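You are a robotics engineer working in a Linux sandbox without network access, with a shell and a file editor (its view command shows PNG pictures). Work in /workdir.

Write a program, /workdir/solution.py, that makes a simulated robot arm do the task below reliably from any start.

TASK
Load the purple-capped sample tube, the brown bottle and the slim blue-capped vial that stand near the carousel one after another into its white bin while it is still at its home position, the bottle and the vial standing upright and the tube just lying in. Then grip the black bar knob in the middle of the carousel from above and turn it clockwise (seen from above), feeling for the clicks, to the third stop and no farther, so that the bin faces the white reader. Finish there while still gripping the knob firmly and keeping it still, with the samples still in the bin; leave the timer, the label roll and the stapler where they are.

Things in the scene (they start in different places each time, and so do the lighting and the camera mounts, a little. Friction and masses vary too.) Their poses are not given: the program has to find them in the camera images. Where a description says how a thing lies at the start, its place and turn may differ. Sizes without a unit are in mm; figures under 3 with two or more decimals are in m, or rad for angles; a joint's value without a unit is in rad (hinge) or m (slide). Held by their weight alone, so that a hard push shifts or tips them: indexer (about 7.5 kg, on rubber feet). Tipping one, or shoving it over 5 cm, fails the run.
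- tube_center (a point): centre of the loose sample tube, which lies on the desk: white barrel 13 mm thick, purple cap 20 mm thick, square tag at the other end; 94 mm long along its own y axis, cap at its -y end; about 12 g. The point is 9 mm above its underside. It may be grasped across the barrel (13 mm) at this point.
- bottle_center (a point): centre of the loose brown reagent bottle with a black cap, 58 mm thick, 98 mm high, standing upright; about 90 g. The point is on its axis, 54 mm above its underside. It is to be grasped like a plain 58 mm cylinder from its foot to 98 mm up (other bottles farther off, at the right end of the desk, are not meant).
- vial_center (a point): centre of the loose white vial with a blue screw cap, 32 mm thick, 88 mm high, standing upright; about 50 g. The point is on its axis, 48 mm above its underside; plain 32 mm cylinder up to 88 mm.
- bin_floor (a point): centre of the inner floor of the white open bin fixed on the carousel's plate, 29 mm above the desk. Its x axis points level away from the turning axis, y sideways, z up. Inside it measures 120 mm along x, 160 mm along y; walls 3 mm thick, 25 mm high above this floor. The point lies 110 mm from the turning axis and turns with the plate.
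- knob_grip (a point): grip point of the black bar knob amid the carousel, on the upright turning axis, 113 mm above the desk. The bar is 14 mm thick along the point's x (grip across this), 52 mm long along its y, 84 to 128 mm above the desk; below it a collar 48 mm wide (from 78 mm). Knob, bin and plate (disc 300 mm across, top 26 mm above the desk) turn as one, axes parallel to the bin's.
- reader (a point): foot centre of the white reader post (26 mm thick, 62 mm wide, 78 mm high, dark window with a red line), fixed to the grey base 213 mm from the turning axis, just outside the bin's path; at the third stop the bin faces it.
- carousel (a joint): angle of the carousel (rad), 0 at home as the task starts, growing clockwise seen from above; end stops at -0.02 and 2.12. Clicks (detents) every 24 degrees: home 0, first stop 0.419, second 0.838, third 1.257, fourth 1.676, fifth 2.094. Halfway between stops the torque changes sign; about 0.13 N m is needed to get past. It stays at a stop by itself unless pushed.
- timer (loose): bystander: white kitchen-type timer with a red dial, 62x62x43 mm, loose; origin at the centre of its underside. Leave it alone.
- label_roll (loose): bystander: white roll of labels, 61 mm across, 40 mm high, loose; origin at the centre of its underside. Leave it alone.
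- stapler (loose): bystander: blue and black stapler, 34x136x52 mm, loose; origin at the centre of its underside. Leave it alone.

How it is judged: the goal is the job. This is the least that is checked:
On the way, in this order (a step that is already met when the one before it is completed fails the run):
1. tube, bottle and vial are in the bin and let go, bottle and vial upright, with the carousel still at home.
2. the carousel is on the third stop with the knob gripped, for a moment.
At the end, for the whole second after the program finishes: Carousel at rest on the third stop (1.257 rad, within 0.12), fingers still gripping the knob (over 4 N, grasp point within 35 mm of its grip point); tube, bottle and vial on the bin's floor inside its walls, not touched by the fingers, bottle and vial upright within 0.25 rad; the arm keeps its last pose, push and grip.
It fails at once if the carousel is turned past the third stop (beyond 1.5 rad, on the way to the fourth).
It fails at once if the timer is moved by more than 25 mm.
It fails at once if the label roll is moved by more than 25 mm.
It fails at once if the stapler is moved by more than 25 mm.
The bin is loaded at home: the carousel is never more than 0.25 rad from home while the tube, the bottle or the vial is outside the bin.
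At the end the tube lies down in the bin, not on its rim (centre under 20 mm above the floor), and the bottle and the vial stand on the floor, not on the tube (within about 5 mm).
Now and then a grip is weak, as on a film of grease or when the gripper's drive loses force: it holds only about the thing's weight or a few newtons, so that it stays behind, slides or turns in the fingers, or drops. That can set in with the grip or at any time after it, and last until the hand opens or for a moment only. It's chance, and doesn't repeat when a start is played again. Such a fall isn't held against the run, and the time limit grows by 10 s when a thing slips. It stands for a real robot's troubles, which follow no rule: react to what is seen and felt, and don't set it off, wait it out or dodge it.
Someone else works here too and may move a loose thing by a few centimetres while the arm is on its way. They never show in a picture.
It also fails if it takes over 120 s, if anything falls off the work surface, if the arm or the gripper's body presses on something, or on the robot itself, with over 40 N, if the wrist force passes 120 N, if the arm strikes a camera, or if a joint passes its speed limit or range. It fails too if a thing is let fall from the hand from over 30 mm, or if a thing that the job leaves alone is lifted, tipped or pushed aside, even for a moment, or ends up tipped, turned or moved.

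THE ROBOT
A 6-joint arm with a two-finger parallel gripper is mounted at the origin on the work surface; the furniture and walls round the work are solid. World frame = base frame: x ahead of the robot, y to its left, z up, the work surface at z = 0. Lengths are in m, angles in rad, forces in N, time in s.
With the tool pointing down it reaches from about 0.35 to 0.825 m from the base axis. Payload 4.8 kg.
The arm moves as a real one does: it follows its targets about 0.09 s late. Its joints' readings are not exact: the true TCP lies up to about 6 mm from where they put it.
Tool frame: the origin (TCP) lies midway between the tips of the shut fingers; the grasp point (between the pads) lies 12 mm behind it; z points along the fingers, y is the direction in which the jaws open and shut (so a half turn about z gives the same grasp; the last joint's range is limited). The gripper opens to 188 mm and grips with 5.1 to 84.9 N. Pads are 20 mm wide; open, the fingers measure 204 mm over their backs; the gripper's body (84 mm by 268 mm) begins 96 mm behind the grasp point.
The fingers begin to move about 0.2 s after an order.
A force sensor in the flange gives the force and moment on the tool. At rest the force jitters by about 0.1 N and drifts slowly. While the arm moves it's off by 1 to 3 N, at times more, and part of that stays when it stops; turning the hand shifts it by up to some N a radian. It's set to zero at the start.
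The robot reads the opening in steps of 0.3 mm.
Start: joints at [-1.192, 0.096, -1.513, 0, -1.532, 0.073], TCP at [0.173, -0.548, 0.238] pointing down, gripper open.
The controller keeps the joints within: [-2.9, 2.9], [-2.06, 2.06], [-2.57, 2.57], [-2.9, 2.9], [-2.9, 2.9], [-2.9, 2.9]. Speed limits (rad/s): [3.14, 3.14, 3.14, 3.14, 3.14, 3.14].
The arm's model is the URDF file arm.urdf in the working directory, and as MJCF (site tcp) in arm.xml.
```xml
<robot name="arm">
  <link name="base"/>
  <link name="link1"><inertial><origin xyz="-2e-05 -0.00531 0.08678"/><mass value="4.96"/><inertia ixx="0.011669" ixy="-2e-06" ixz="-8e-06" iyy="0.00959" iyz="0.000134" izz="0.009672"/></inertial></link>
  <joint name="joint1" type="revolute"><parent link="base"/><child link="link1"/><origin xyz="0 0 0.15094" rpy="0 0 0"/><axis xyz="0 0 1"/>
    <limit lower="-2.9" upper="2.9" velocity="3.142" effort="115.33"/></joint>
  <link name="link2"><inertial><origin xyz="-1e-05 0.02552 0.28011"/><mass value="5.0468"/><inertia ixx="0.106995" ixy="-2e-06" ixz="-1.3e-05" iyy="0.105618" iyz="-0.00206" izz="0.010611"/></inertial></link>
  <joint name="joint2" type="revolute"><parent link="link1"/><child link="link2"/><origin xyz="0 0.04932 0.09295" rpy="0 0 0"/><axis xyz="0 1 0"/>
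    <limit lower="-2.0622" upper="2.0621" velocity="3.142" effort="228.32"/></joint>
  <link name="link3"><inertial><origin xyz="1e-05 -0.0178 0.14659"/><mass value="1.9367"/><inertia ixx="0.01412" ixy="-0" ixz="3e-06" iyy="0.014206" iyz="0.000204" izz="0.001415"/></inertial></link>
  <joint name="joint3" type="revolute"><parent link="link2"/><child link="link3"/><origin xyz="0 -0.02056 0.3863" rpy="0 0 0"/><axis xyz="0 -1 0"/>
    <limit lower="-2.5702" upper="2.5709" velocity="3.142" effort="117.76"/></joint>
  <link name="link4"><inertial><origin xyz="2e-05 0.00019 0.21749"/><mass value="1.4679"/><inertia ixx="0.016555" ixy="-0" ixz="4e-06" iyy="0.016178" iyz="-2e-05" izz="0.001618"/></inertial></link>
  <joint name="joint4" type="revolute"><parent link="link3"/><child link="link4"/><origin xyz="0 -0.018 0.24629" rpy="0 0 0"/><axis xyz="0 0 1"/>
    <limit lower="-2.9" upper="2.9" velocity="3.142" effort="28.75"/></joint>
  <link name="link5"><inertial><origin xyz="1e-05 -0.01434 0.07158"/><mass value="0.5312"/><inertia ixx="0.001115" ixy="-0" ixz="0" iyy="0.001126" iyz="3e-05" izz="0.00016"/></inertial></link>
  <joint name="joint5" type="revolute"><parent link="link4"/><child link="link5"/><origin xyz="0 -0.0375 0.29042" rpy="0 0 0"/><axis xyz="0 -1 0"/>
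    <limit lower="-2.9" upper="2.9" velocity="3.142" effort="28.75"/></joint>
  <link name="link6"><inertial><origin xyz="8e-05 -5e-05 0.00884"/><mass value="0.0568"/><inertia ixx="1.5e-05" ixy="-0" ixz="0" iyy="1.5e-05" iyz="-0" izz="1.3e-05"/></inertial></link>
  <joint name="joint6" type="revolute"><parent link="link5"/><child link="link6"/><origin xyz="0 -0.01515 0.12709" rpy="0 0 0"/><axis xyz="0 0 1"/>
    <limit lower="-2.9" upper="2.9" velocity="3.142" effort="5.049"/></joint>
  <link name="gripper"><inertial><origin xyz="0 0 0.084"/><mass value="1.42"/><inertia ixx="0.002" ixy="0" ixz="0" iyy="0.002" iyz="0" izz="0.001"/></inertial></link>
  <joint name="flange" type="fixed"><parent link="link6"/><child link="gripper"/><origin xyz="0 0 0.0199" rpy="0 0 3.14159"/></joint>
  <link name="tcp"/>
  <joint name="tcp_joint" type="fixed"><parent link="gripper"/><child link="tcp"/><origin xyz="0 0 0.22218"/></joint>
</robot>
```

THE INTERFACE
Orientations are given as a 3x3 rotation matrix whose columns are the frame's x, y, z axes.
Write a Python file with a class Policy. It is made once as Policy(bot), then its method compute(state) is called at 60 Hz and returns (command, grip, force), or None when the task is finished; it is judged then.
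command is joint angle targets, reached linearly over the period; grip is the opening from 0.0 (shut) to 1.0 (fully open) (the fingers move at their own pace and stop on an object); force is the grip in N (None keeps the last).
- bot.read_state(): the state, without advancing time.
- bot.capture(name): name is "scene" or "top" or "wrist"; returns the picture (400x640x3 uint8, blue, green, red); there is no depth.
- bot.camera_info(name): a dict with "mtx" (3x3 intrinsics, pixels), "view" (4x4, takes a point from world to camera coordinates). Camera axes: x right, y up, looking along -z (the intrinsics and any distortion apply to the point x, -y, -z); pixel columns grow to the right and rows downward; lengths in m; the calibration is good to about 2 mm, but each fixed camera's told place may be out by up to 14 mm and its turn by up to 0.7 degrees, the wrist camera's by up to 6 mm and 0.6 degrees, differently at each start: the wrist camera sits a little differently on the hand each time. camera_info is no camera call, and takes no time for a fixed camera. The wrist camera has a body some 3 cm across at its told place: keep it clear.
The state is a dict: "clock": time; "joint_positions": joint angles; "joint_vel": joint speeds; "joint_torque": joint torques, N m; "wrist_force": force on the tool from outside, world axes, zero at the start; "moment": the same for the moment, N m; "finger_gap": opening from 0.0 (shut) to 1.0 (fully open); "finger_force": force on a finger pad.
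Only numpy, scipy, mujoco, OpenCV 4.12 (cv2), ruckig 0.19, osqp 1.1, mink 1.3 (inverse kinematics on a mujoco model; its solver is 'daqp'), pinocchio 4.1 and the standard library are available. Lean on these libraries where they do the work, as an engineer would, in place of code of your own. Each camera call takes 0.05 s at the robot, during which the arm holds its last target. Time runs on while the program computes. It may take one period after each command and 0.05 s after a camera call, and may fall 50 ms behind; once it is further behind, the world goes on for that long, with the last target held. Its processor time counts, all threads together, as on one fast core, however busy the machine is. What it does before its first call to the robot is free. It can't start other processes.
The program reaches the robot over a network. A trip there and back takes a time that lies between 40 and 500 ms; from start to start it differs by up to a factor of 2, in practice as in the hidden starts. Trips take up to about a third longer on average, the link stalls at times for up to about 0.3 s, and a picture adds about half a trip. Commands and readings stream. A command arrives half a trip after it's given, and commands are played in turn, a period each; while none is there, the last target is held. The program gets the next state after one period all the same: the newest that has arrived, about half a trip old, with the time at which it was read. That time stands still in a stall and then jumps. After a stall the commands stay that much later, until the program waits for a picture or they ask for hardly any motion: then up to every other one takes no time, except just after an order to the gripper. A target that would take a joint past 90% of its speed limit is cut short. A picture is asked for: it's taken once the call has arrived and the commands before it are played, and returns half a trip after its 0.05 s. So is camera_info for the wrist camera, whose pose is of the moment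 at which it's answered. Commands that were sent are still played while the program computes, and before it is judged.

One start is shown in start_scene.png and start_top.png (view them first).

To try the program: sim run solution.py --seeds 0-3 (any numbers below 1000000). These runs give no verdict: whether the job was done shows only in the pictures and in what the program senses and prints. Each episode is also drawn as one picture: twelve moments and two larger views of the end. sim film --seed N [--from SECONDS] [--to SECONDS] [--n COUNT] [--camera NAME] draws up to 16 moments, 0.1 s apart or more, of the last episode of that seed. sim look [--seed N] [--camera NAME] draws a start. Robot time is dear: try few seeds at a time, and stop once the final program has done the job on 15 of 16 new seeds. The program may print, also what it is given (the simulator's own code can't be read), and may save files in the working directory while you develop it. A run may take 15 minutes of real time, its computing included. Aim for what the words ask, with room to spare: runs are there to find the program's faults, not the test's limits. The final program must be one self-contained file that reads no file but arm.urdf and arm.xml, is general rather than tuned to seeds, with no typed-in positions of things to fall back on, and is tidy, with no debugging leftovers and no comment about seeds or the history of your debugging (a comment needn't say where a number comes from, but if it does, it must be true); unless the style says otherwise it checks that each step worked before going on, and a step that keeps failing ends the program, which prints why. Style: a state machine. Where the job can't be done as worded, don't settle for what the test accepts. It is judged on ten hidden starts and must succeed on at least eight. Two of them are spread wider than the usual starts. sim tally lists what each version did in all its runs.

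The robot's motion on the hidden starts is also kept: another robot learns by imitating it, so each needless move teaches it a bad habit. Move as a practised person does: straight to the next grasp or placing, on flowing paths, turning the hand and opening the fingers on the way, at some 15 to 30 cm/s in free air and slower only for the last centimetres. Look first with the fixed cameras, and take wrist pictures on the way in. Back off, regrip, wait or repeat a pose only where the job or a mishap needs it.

```bash
cd /workdir; ls -la; cat arm.xml; sim --help; nproc
```

View /workdir/start_scene.png

View /workdir/start_top.png

```text
total 880
drwxr-xr-x  3 agent agent   4096 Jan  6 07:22 .
drwxr-xr-x 23 root  root    4096 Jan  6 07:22 ..
-rw-r--r--  1 agent agent   3037 Jan  1  1970 arm.urdf
-rw-r--r--  1 agent agent   2080 Jan  1  1970 arm.xml
drwxr-xr-x  2 agent agent   4096 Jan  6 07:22 pics
-rw-r--r--  1 agent agent 415422 Jan  1  1970 start_scene.png
-rw-r--r--  1 agent agent 459097 Jan  1  1970 start_top.png
<mujoco model="arm">
  <compiler angle="radian" eulerseq="XYZ"/>
  <worldbody>
    <body name="link1" pos="0 0 0.15094" euler="0 0 0">
      <joint name="joint1" axis="0 0 1" range="-2.9 2.9" armature="0.594"/>
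      <inertial pos="-2e-05 -0.00531 0.08678" mass="4.96" fullinertia="0.011669 0.00959 0.009672 -2e-06 -8e-06 0.000134"/>
      <body name="link2" pos="0 0.04932 0.09295" euler="0 0 0">
        <joint name="joint2" axis="0 1 0" range="-2.0622 2.0621" armature="1.31"/>
        <inertial pos="-1e-05 0.02552 0.28011" mass="5.0468" fullinertia="0.106995 0.105618 0.010611 -2e-06 -1.3e-05 -0.00206"/>
        <body name="link3" pos="0 -0.02056 0.3863" euler="0 0 0">
          <joint name="joint3" axis="0 -1 0" range="-2.5702 2.5709" armature="0.486"/>
          <inertial pos="1e-05 -0.0178 0.14659" mass="1.9367" fullinertia="0.01412 0.014206 0.001415 -0 3e-06 0.000204"/>
          <body name="link4" pos="0 -0.018 0.24629" euler="0 0 0">
            <joint name="joint4" axis="0 0 1" range="-2.9 2.9" armature="0.0469"/>
            <inertial pos="2e-05 0.00019 0.21749" mass="1.4679" fullinertia="0.016555 0.016178 0.001618 -0 4e-06 -2e-05"/>
            <body name="link5" pos="0 -0.0375 0.29042" euler="0 0 0">
              <joint name="joint5" axis="0 -1 0" range="-2.9 2.9" armature="0.0458"/>
              <inertial pos="1e-05 -0.01434 0.07158" mass="0.5312" fullinertia="0.001115 0.001126 0.00016 -0 0 3e-05"/>
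              <body name="link6" pos="0 -0.01515 0.12709" euler="0 0 0">
                <joint name="joint6" axis="0 0 1" range="-2.9 2.9" armature="0.00761"/>
                <inertial pos="8e-05 -5e-05 0.00884" mass="0.0568" fullinertia="1.5e-05 1.5e-05 1.3e-05 -0 0 -0"/>
                <body name="gripper" pos="0 0 0.0199" euler="0 0 3.14159">
                  <inertial pos="0 0 0.084" mass="1.42" diaginertia="0.002 0.002 0.001"/>
                  <site name="tcp" pos="0 0 0.22218"/>
                </body>
              </body>
            </body>
          </body>
        </body>
      </body>
    </body>
  </worldbody>
</mujoco>usage: sim [-h] {run,look,film,tally} ...

positional arguments:
  {run,look,film,tally}

options:
  -h, --help            show this help message and exit
4
```

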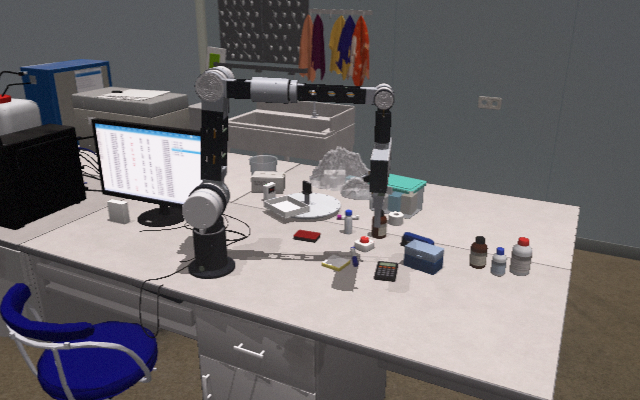

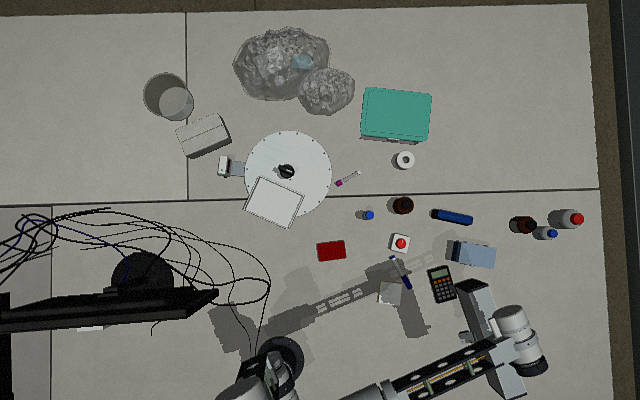

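```bash
cd /workdir; for c in run look film tally; do sim $c --help; done; ls pics; which python python3; python3 -c "import cv2, mujoco, scipy; print(cv2.__version__, mujoco.__version__, scipy.__version__)"; python3 -c "import matplotlib"; sim look --seed 1; sim look --seed 1 --camera wrist; ls pics
```

```text
usage: sim run [-h] [--seeds SEEDS] [--film] program

positional arguments:
  program

options:
  -h, --help     show this help message and exit
  --seeds SEEDS
  --film
usage: sim look [-h] [--seed SEED] [--camera CAMERA]

options:
  -h, --help       show this help message and exit
  --seed SEED
  --camera CAMERA
usage: sim film [-h] [--seed SEED] [--from START] [--to STOP] [--n N]
                [--camera CAMERA]

options:
  -h, --help       show this help message and exit
  --seed SEED
  --from START
  --to STOP
  --n N
  --camera CAMERA
usage: sim tally [-h] [program]

positional arguments:
  program

options:
  -h, --help  show this help message and exit
/bin/python
/bin/python3
4.12.0 3.10.0 1.16.1
picture: /workdir/pics/look_1.png
picture: /workdir/pics/look_2.png
look_1.png
look_2.png
Traceback (most recent call last):
  File "<string>", line 1, in <module>
    import matplotlib
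ModuleNotFoundError: No module named 'matplotlib'
```

View /workdir/pics/look_1.png

View /workdir/pics/look_2.png

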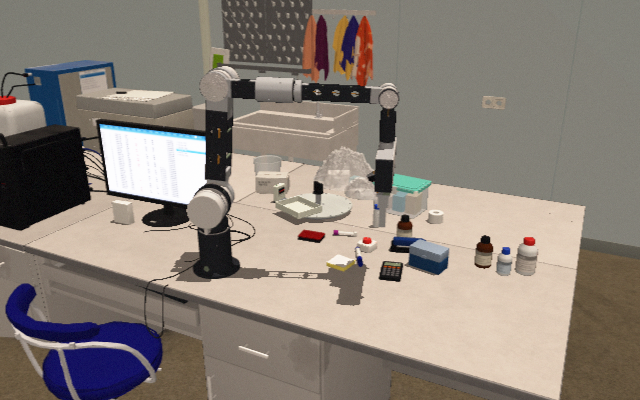

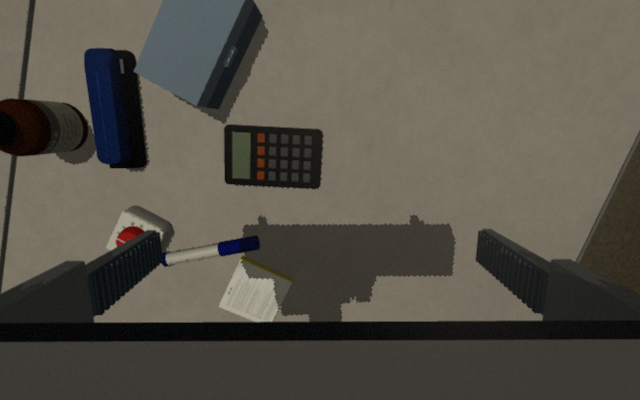

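```bash
cd /workdir; mkdir -p dev data; cat > dev/probe.py <<'E'
import numpy as np, cv2, pickle, time
class Policy:
    def __init__(s, bot):
        s.bot=bot; s.n=0
    def compute(s, st):
        b=s.bot
        print(st)
        d={'st':st}
        for c in ['top','scene','wrist']:
            t0=b.read_state()['clock']
            d[c]=b.capture(c); t1=b.read_state()['clock']
            d[c+'_info']=b.camera_info(c); t2=b.read_state()['clock']
            print(c,t0,t1,t2,d[c+'_info'])
        pickle.dump(d,open('/workdir/data/probe_%d.pkl'%(time.time()*1000),'wb'))
        return None
E
sim run dev/probe.py --seeds 0-1; for i in $(seq 0 15); do sim look --seed $i --camera top; done; ls pics data
```

```text
seed 0: ran (2.92 s)
  peaks (forces smoothed over 0.04 s; joint_speed as a share of its limit): {'wrist_N': 0.07, 'joint_speed': 0.0}
  printed:
    {'clock': 0.0, 'joint_positions': array([-1.19255316,  0.10125563, -1.51326786,  0.00471078, -1.52858064,
            0.07336477]), 'joint_vel': array([ 7.43833731e-04, -4.21656400e-04, -3.36535853e-04, -5.60442926e-04,
           -1.09470062e-03,  2.13765578e-05]), 'joint_torque': array([ 4.37277561e-02, -2.22594985e+01,  2.58062887e+01, -1.29535615e+00,
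           -2.45343319e-01,  2.14114787e-02]), 'wrist_force': array([0., 0., 0.]), 'moment': array([-6.12561329e-05, -8.61893360e-04,  5.21368257e-04]), 'finger_force': 0.0, 'finger_gap': 1.0007334183673469}
    top 0.0 0.2667 0.2667 {'mtx': array([[411.94974246,   0.        , 322.54578407],
           [  0.        , 411.94974246, 201.64595251],
           [  0.        ,   0.        ,   1.        ]]), 'view': array([[-2.99866847e-03, -9.99995169e-01,  8.18223151e-04,
            -1.24745682e-01],
           [ 9.98603538e-01, -2.95133624e-03,  5.27471734e-02,
            -5.49954247e-01],
           [-5.27445037e-02,  9.75251819e-04,  9.98607564e-01,
            -1.38202275e+00],
           [ 0.00000000e+00,  0.00000000e+00,  0.00000000e+00,
             1.00000000e+00]])}
    scene 0.2667 0.75 0.75 {'mtx': array([[547.46855036,   0.        , 319.89921544],
           [  0.        , 547.46855036, 199.58314523],
           [  0.        ,   0.        ,   1.        ]]), 'view': array([[ 0.43595795, -0.8992315 , -0.03637817, -0.37259378],
           [ 0.33888582,  0.12658094,  0.93227338, -0.23993874],
           [-0.83372482, -0.41876003,  0.35992078, -1.94355582],
           [ 0.        ,  0.        ,  0.        ,  1.        ]])}
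    wrist 0.75 1.175 1.4417 {'mtx': array([[353.83253739,   0.        , 322.08102855],
           [  0.        , 353.83253739, 200.92971798],
           [  0.        ,   0.        ,   1.        ]]), 'view': array([[-0.95396195, -0.299894  , -0.00449335,  0.00556317],
           [ 0.29361966, -0.93073725, -0.21798087, -0.53383033],
           [ 0.06118902, -0.2092648 ,  0.9759427 , -0.56810398],
           [ 0.        ,  0.        ,  0.        ,  1.        ]])}
seed 1: ran (2.71 s)
  peaks (forces smoothed over 0.04 s; joint_speed as a share of its limit): {'wrist_N': 0.07, 'joint_speed': 0.0}
  printed:
    {'clock': 0.0, 'joint_positions': array([-1.19255064,  0.10125794, -1.51327138,  0.00470827, -1.52857992,
            0.07337143]), 'joint_vel': array([-1.61200852e-04,  2.16329862e-04, -1.43507579e-04, -7.02202210e-05,
            1.42372812e-03,  1.16332236e-03]), 'joint_torque': array([  0.05527707, -22.32933711,  25.83264822,  -1.28744684,
            -0.18649059,   0.04970414]), 'wrist_force': array([0., 0., 0.]), 'moment': array([0.00998983, 0.00665951, 0.00376428]), 'finger_force': 0.0, 'finger_gap': 1.0007334183673469}
    top 0.0 0.2583 0.2583 {'mtx': array([[411.94974246,   0.        , 322.54578407],
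           [  0.        , 411.94974246, 201.64595251],
           [  0.        ,   0.        ,   1.        ]]), 'view': array([[-1.90235057e-02, -9.99818790e-01,  7.01767695e-04,
            -1.24787217e-01],
           [ 9.99401526e-01, -1.89952749e-02,  2.89096629e-02,
            -5.08468334e-01],
           [-2.88910940e-02,  1.25131084e-03,  9.99581782e-01,
            -1.38416493e+00],
           [ 0.00000000e+00,  0.00000000e+00,  0.00000000e+00,
             1.00000000e+00]])}
    scene 0.2583 0.6667 0.6667 {'mtx': array([[547.46855036,   0.        , 319.89921544],
           [  0.        , 547.46855036, 199.58314523],
           [  0.        ,   0.        ,   1.        ]]), 'view': array([[ 0.45096312, -0.89251697, -0.00676233, -0.36175943],
           [ 0.31928582,  0.15424155,  0.93502198, -0.24327742],
           [-0.83347995, -0.42381955,  0.35452526, -1.9170549 ],
           [ 0.        ,  0.        ,  0.        ,  1.        ]])}
    wrist 0.6667 1.05 1.2917 {'mtx': array([[353.83253739,   0.        , 322.08102855],
           [  0.        , 353.83253739, 200.92971798],
           [  0.        ,   0.        ,   1.        ]]), 'view': array([[-0.95396196, -0.29989397, -0.00449357,  0.00555936],
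           [ 0.29361962, -0.93073706, -0.21798173, -0.53382906],
           [ 0.06118908, -0.20926568,  0.9759425 , -0.56810523],
           [ 0.        ,  0.        ,  0.        ,  1.        ]])}
2 run
picture: /workdir/pics/look_3.png
picture: /workdir/pics/look_4.png
picture: /workdir/pics/look_5.png
picture: /workdir/pics/look_6.png
picture: /workdir/pics/look_7.png
picture: /workdir/pics/look_8.png
picture: /workdir/pics/look_9.png
picture: /workdir/pics/look_10.png
picture: /workdir/pics/look_11.png
picture: /workdir/pics/look_12.png
picture: /workdir/pics/look_13.png
picture: /workdir/pics/look_14.png
picture: /workdir/pics/look_15.png
picture: /workdir/pics/look_16.png
picture: /workdir/pics/look_17.png
picture: /workdir/pics/look_18.png
data:
probe_1799220213184.pkl
probe_1799220214243.pkl

pics:
look_1.png
look_10.png
look_11.png
look_12.png
look_13.png
look_14.png
look_15.png
look_16.png
look_17.png
look_18.png
look_2.png
look_3.png
look_4.png
look_5.png
look_6.png
look_7.png
look_8.png
look_9.png
```

```bash
cd /workdir; for i in $(seq 0 15); do cp pics/look_$((i+3)).png data/top_$i.png; done; python3 -c "
import cv2,numpy as np
ims=[cv2.imread(f'data/top_{i}.png') for i in range(16)]
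print(ims[0].shape)
c=[cv2.resize(i[80:300,170:520],None,fx=1.4,fy=1.4,interpolation=cv2.INTER_CUBIC) for i in ims]
cv2.imwrite('data/m.png',np.vstack([np.hstack(c[r*4:r*4+4]) for r in range(4)]))
cv2.imwrite('data/z.png',cv2.resize(ims[0][100:280,190:490],None,fx=5,fy=5,interpolation=cv2.INTER_CUBIC))
"
```

View /workdir/data/m.png

View /workdir/data/z.png

```text
(400, 640, 3)
```

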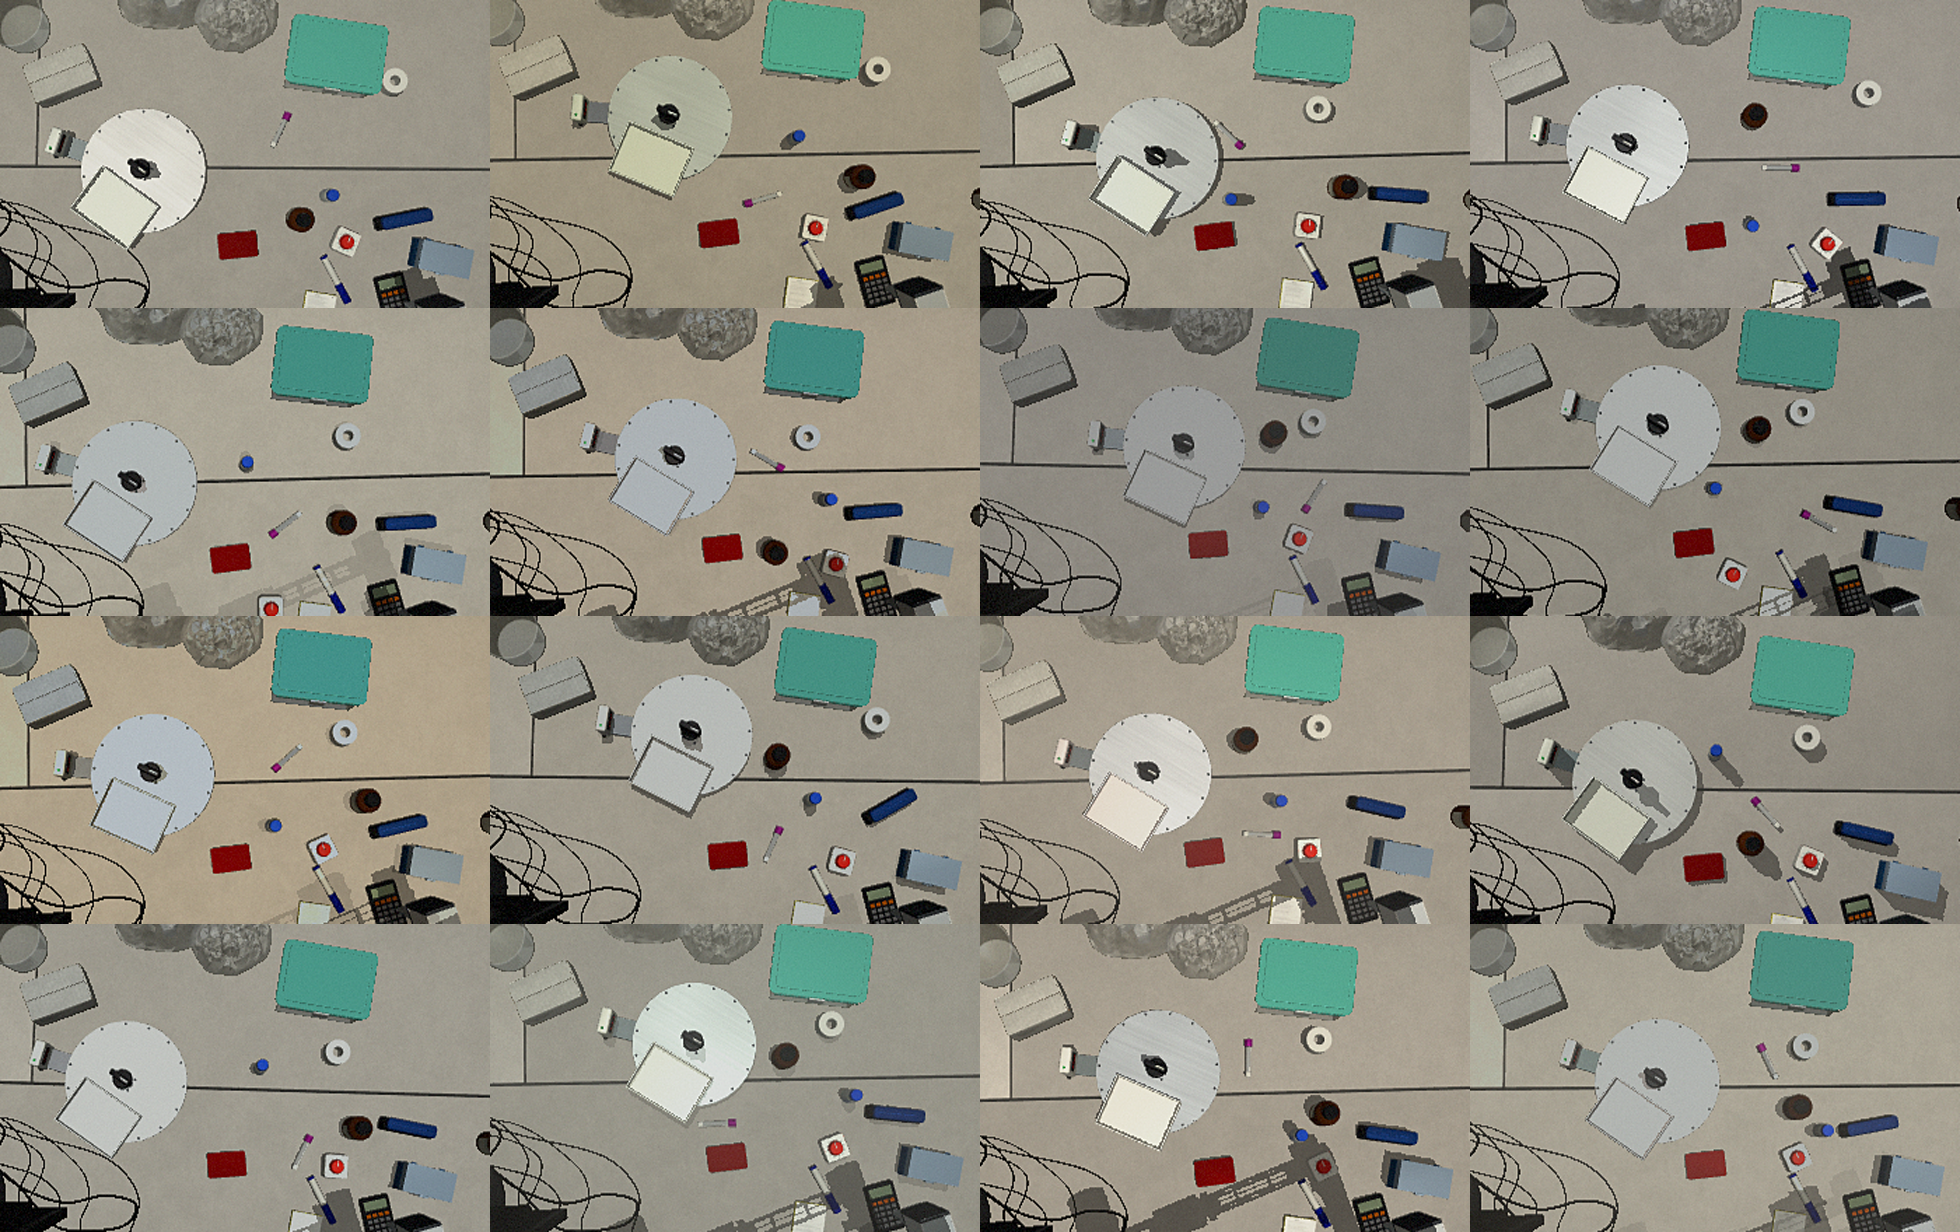

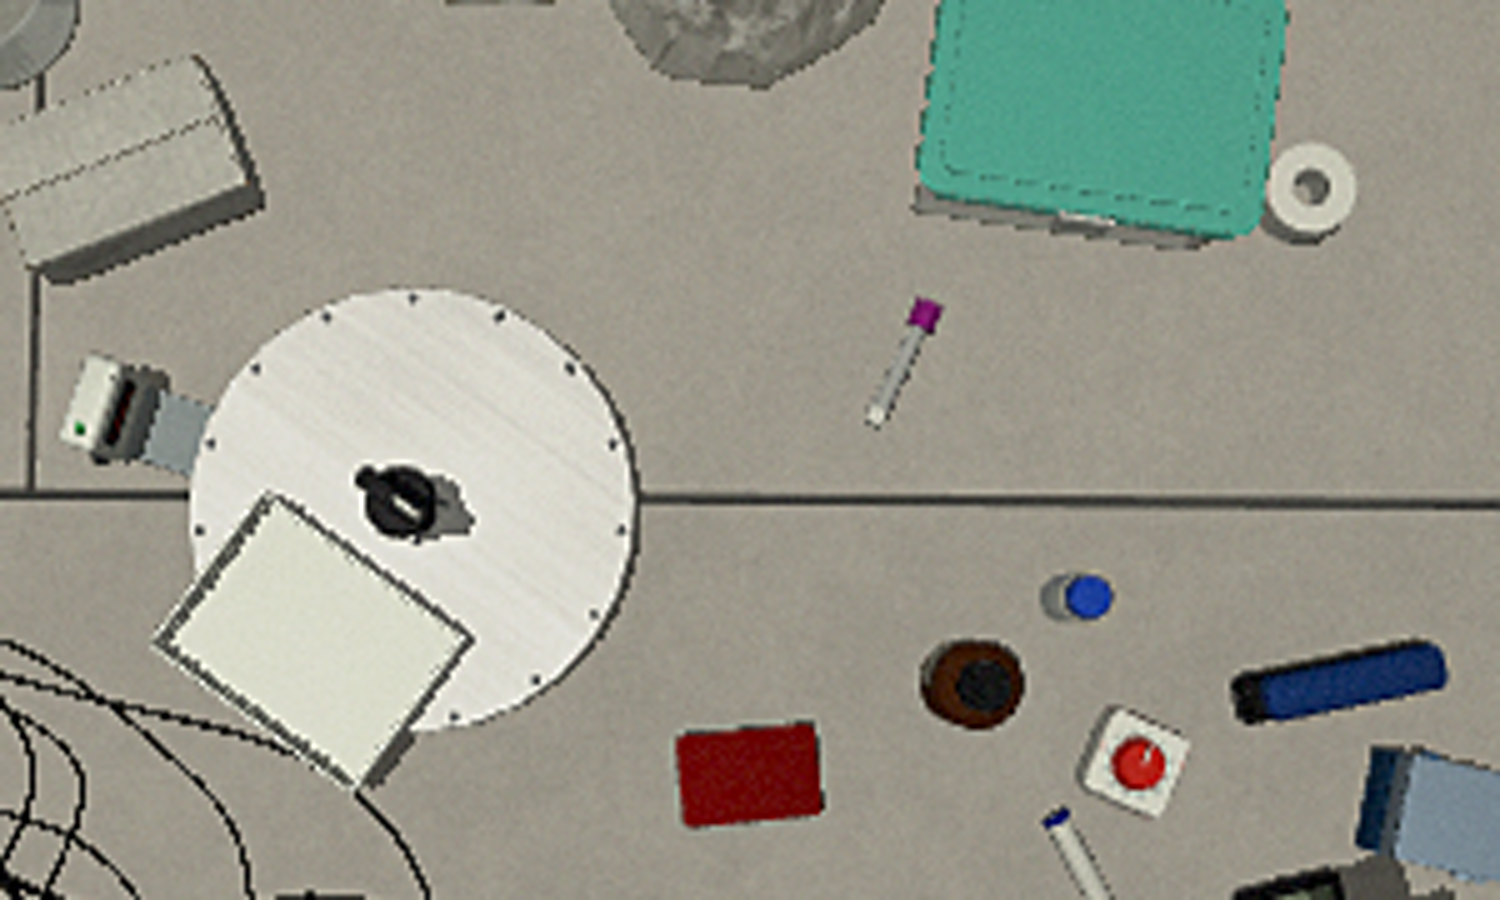

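```bash
cd /workdir; cat > dev/g.py <<'E'
import numpy as np, mujoco, pickle, glob, cv2
np.set_printoptions(precision=4,suppress=True)
m=mujoco.MjModel.from_xml_path('arm.xml'); d=mujoco.MjData(m)
ims=[]
for f in sorted(glob.glob('data/probe*')):
    p=pickle.load(open(f,'rb'))
    d.qpos[:]=p['st']['joint_positions']; mujoco.mj_kinematics(m,d)
    T=np.eye(4);T[:3,:3]=d.site_xmat[0].reshape(3,3);T[:3,3]=d.site_xpos[0]
    print(T); print(np.linalg.inv(T)@np.linalg.inv(p['wrist_info']['view']))
    print(np.linalg.inv(p['top_info']['view'])[:3,3],np.linalg.inv(p['scene_info']['view'])[:3,3])
    ims.append(cv2.resize(cv2.convertScaleAbs(p['wrist'][180:360],alpha=2),None,fx=3,fy=3,interpolation=cv2.INTER_CUBIC))
cv2.imwrite('data/z.png',np.vstack(ims))
cv2.imwrite('data/z2.png',cv2.resize(p['scene'][100:280,280:480],None,fx=6,fy=6,interpolation=cv2.INTER_CUBIC))
E
python3 dev/g.py; ls pics
```

View /workdir/data/z.png

View /workdir/data/z2.png

```text
[[ 0.3    -0.9539  0.0038  0.1749]
 [-0.9539 -0.3     0.0031 -0.5489]
 [-0.0019 -0.0046 -1.      0.2353]
 [ 0.      0.      0.      1.    ]]
[[-0.0001  0.9764  0.2162  0.0684]
 [ 1.      0.0001 -0.0001 -0.0023]
 [-0.0001  0.2162 -0.9764 -0.2029]
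 [ 0.      0.      0.      1.    ]]
[ 0.4658 -0.1327  1.3984] [-1.357  -1.0978  0.9047]
[[ 0.3    -0.9539  0.0038  0.1749]
 [-0.9539 -0.3     0.0031 -0.5489]
 [-0.0019 -0.0046 -1.      0.2353]
 [ 0.      0.      0.      1.    ]]
[[-0.0001  0.9764  0.2162  0.0684]
 [ 1.      0.0001 -0.0001 -0.0023]
 [-0.0001  0.2162 -0.9764 -0.2029]
 [ 0.      0.      0.      1.    ]]
[ 0.4759 -0.125   1.4092] [-1.3766 -1.1186  0.9097]
look_1.png
look_10.png
look_11.png
look_12.png
look_13.png
look_14.png
look_15.png
look_16.png
look_17.png
look_18.png
look_2.png
look_3.png
look_4.png
look_5.png
look_6.png
look_7.png
look_8.png
look_9.png
```

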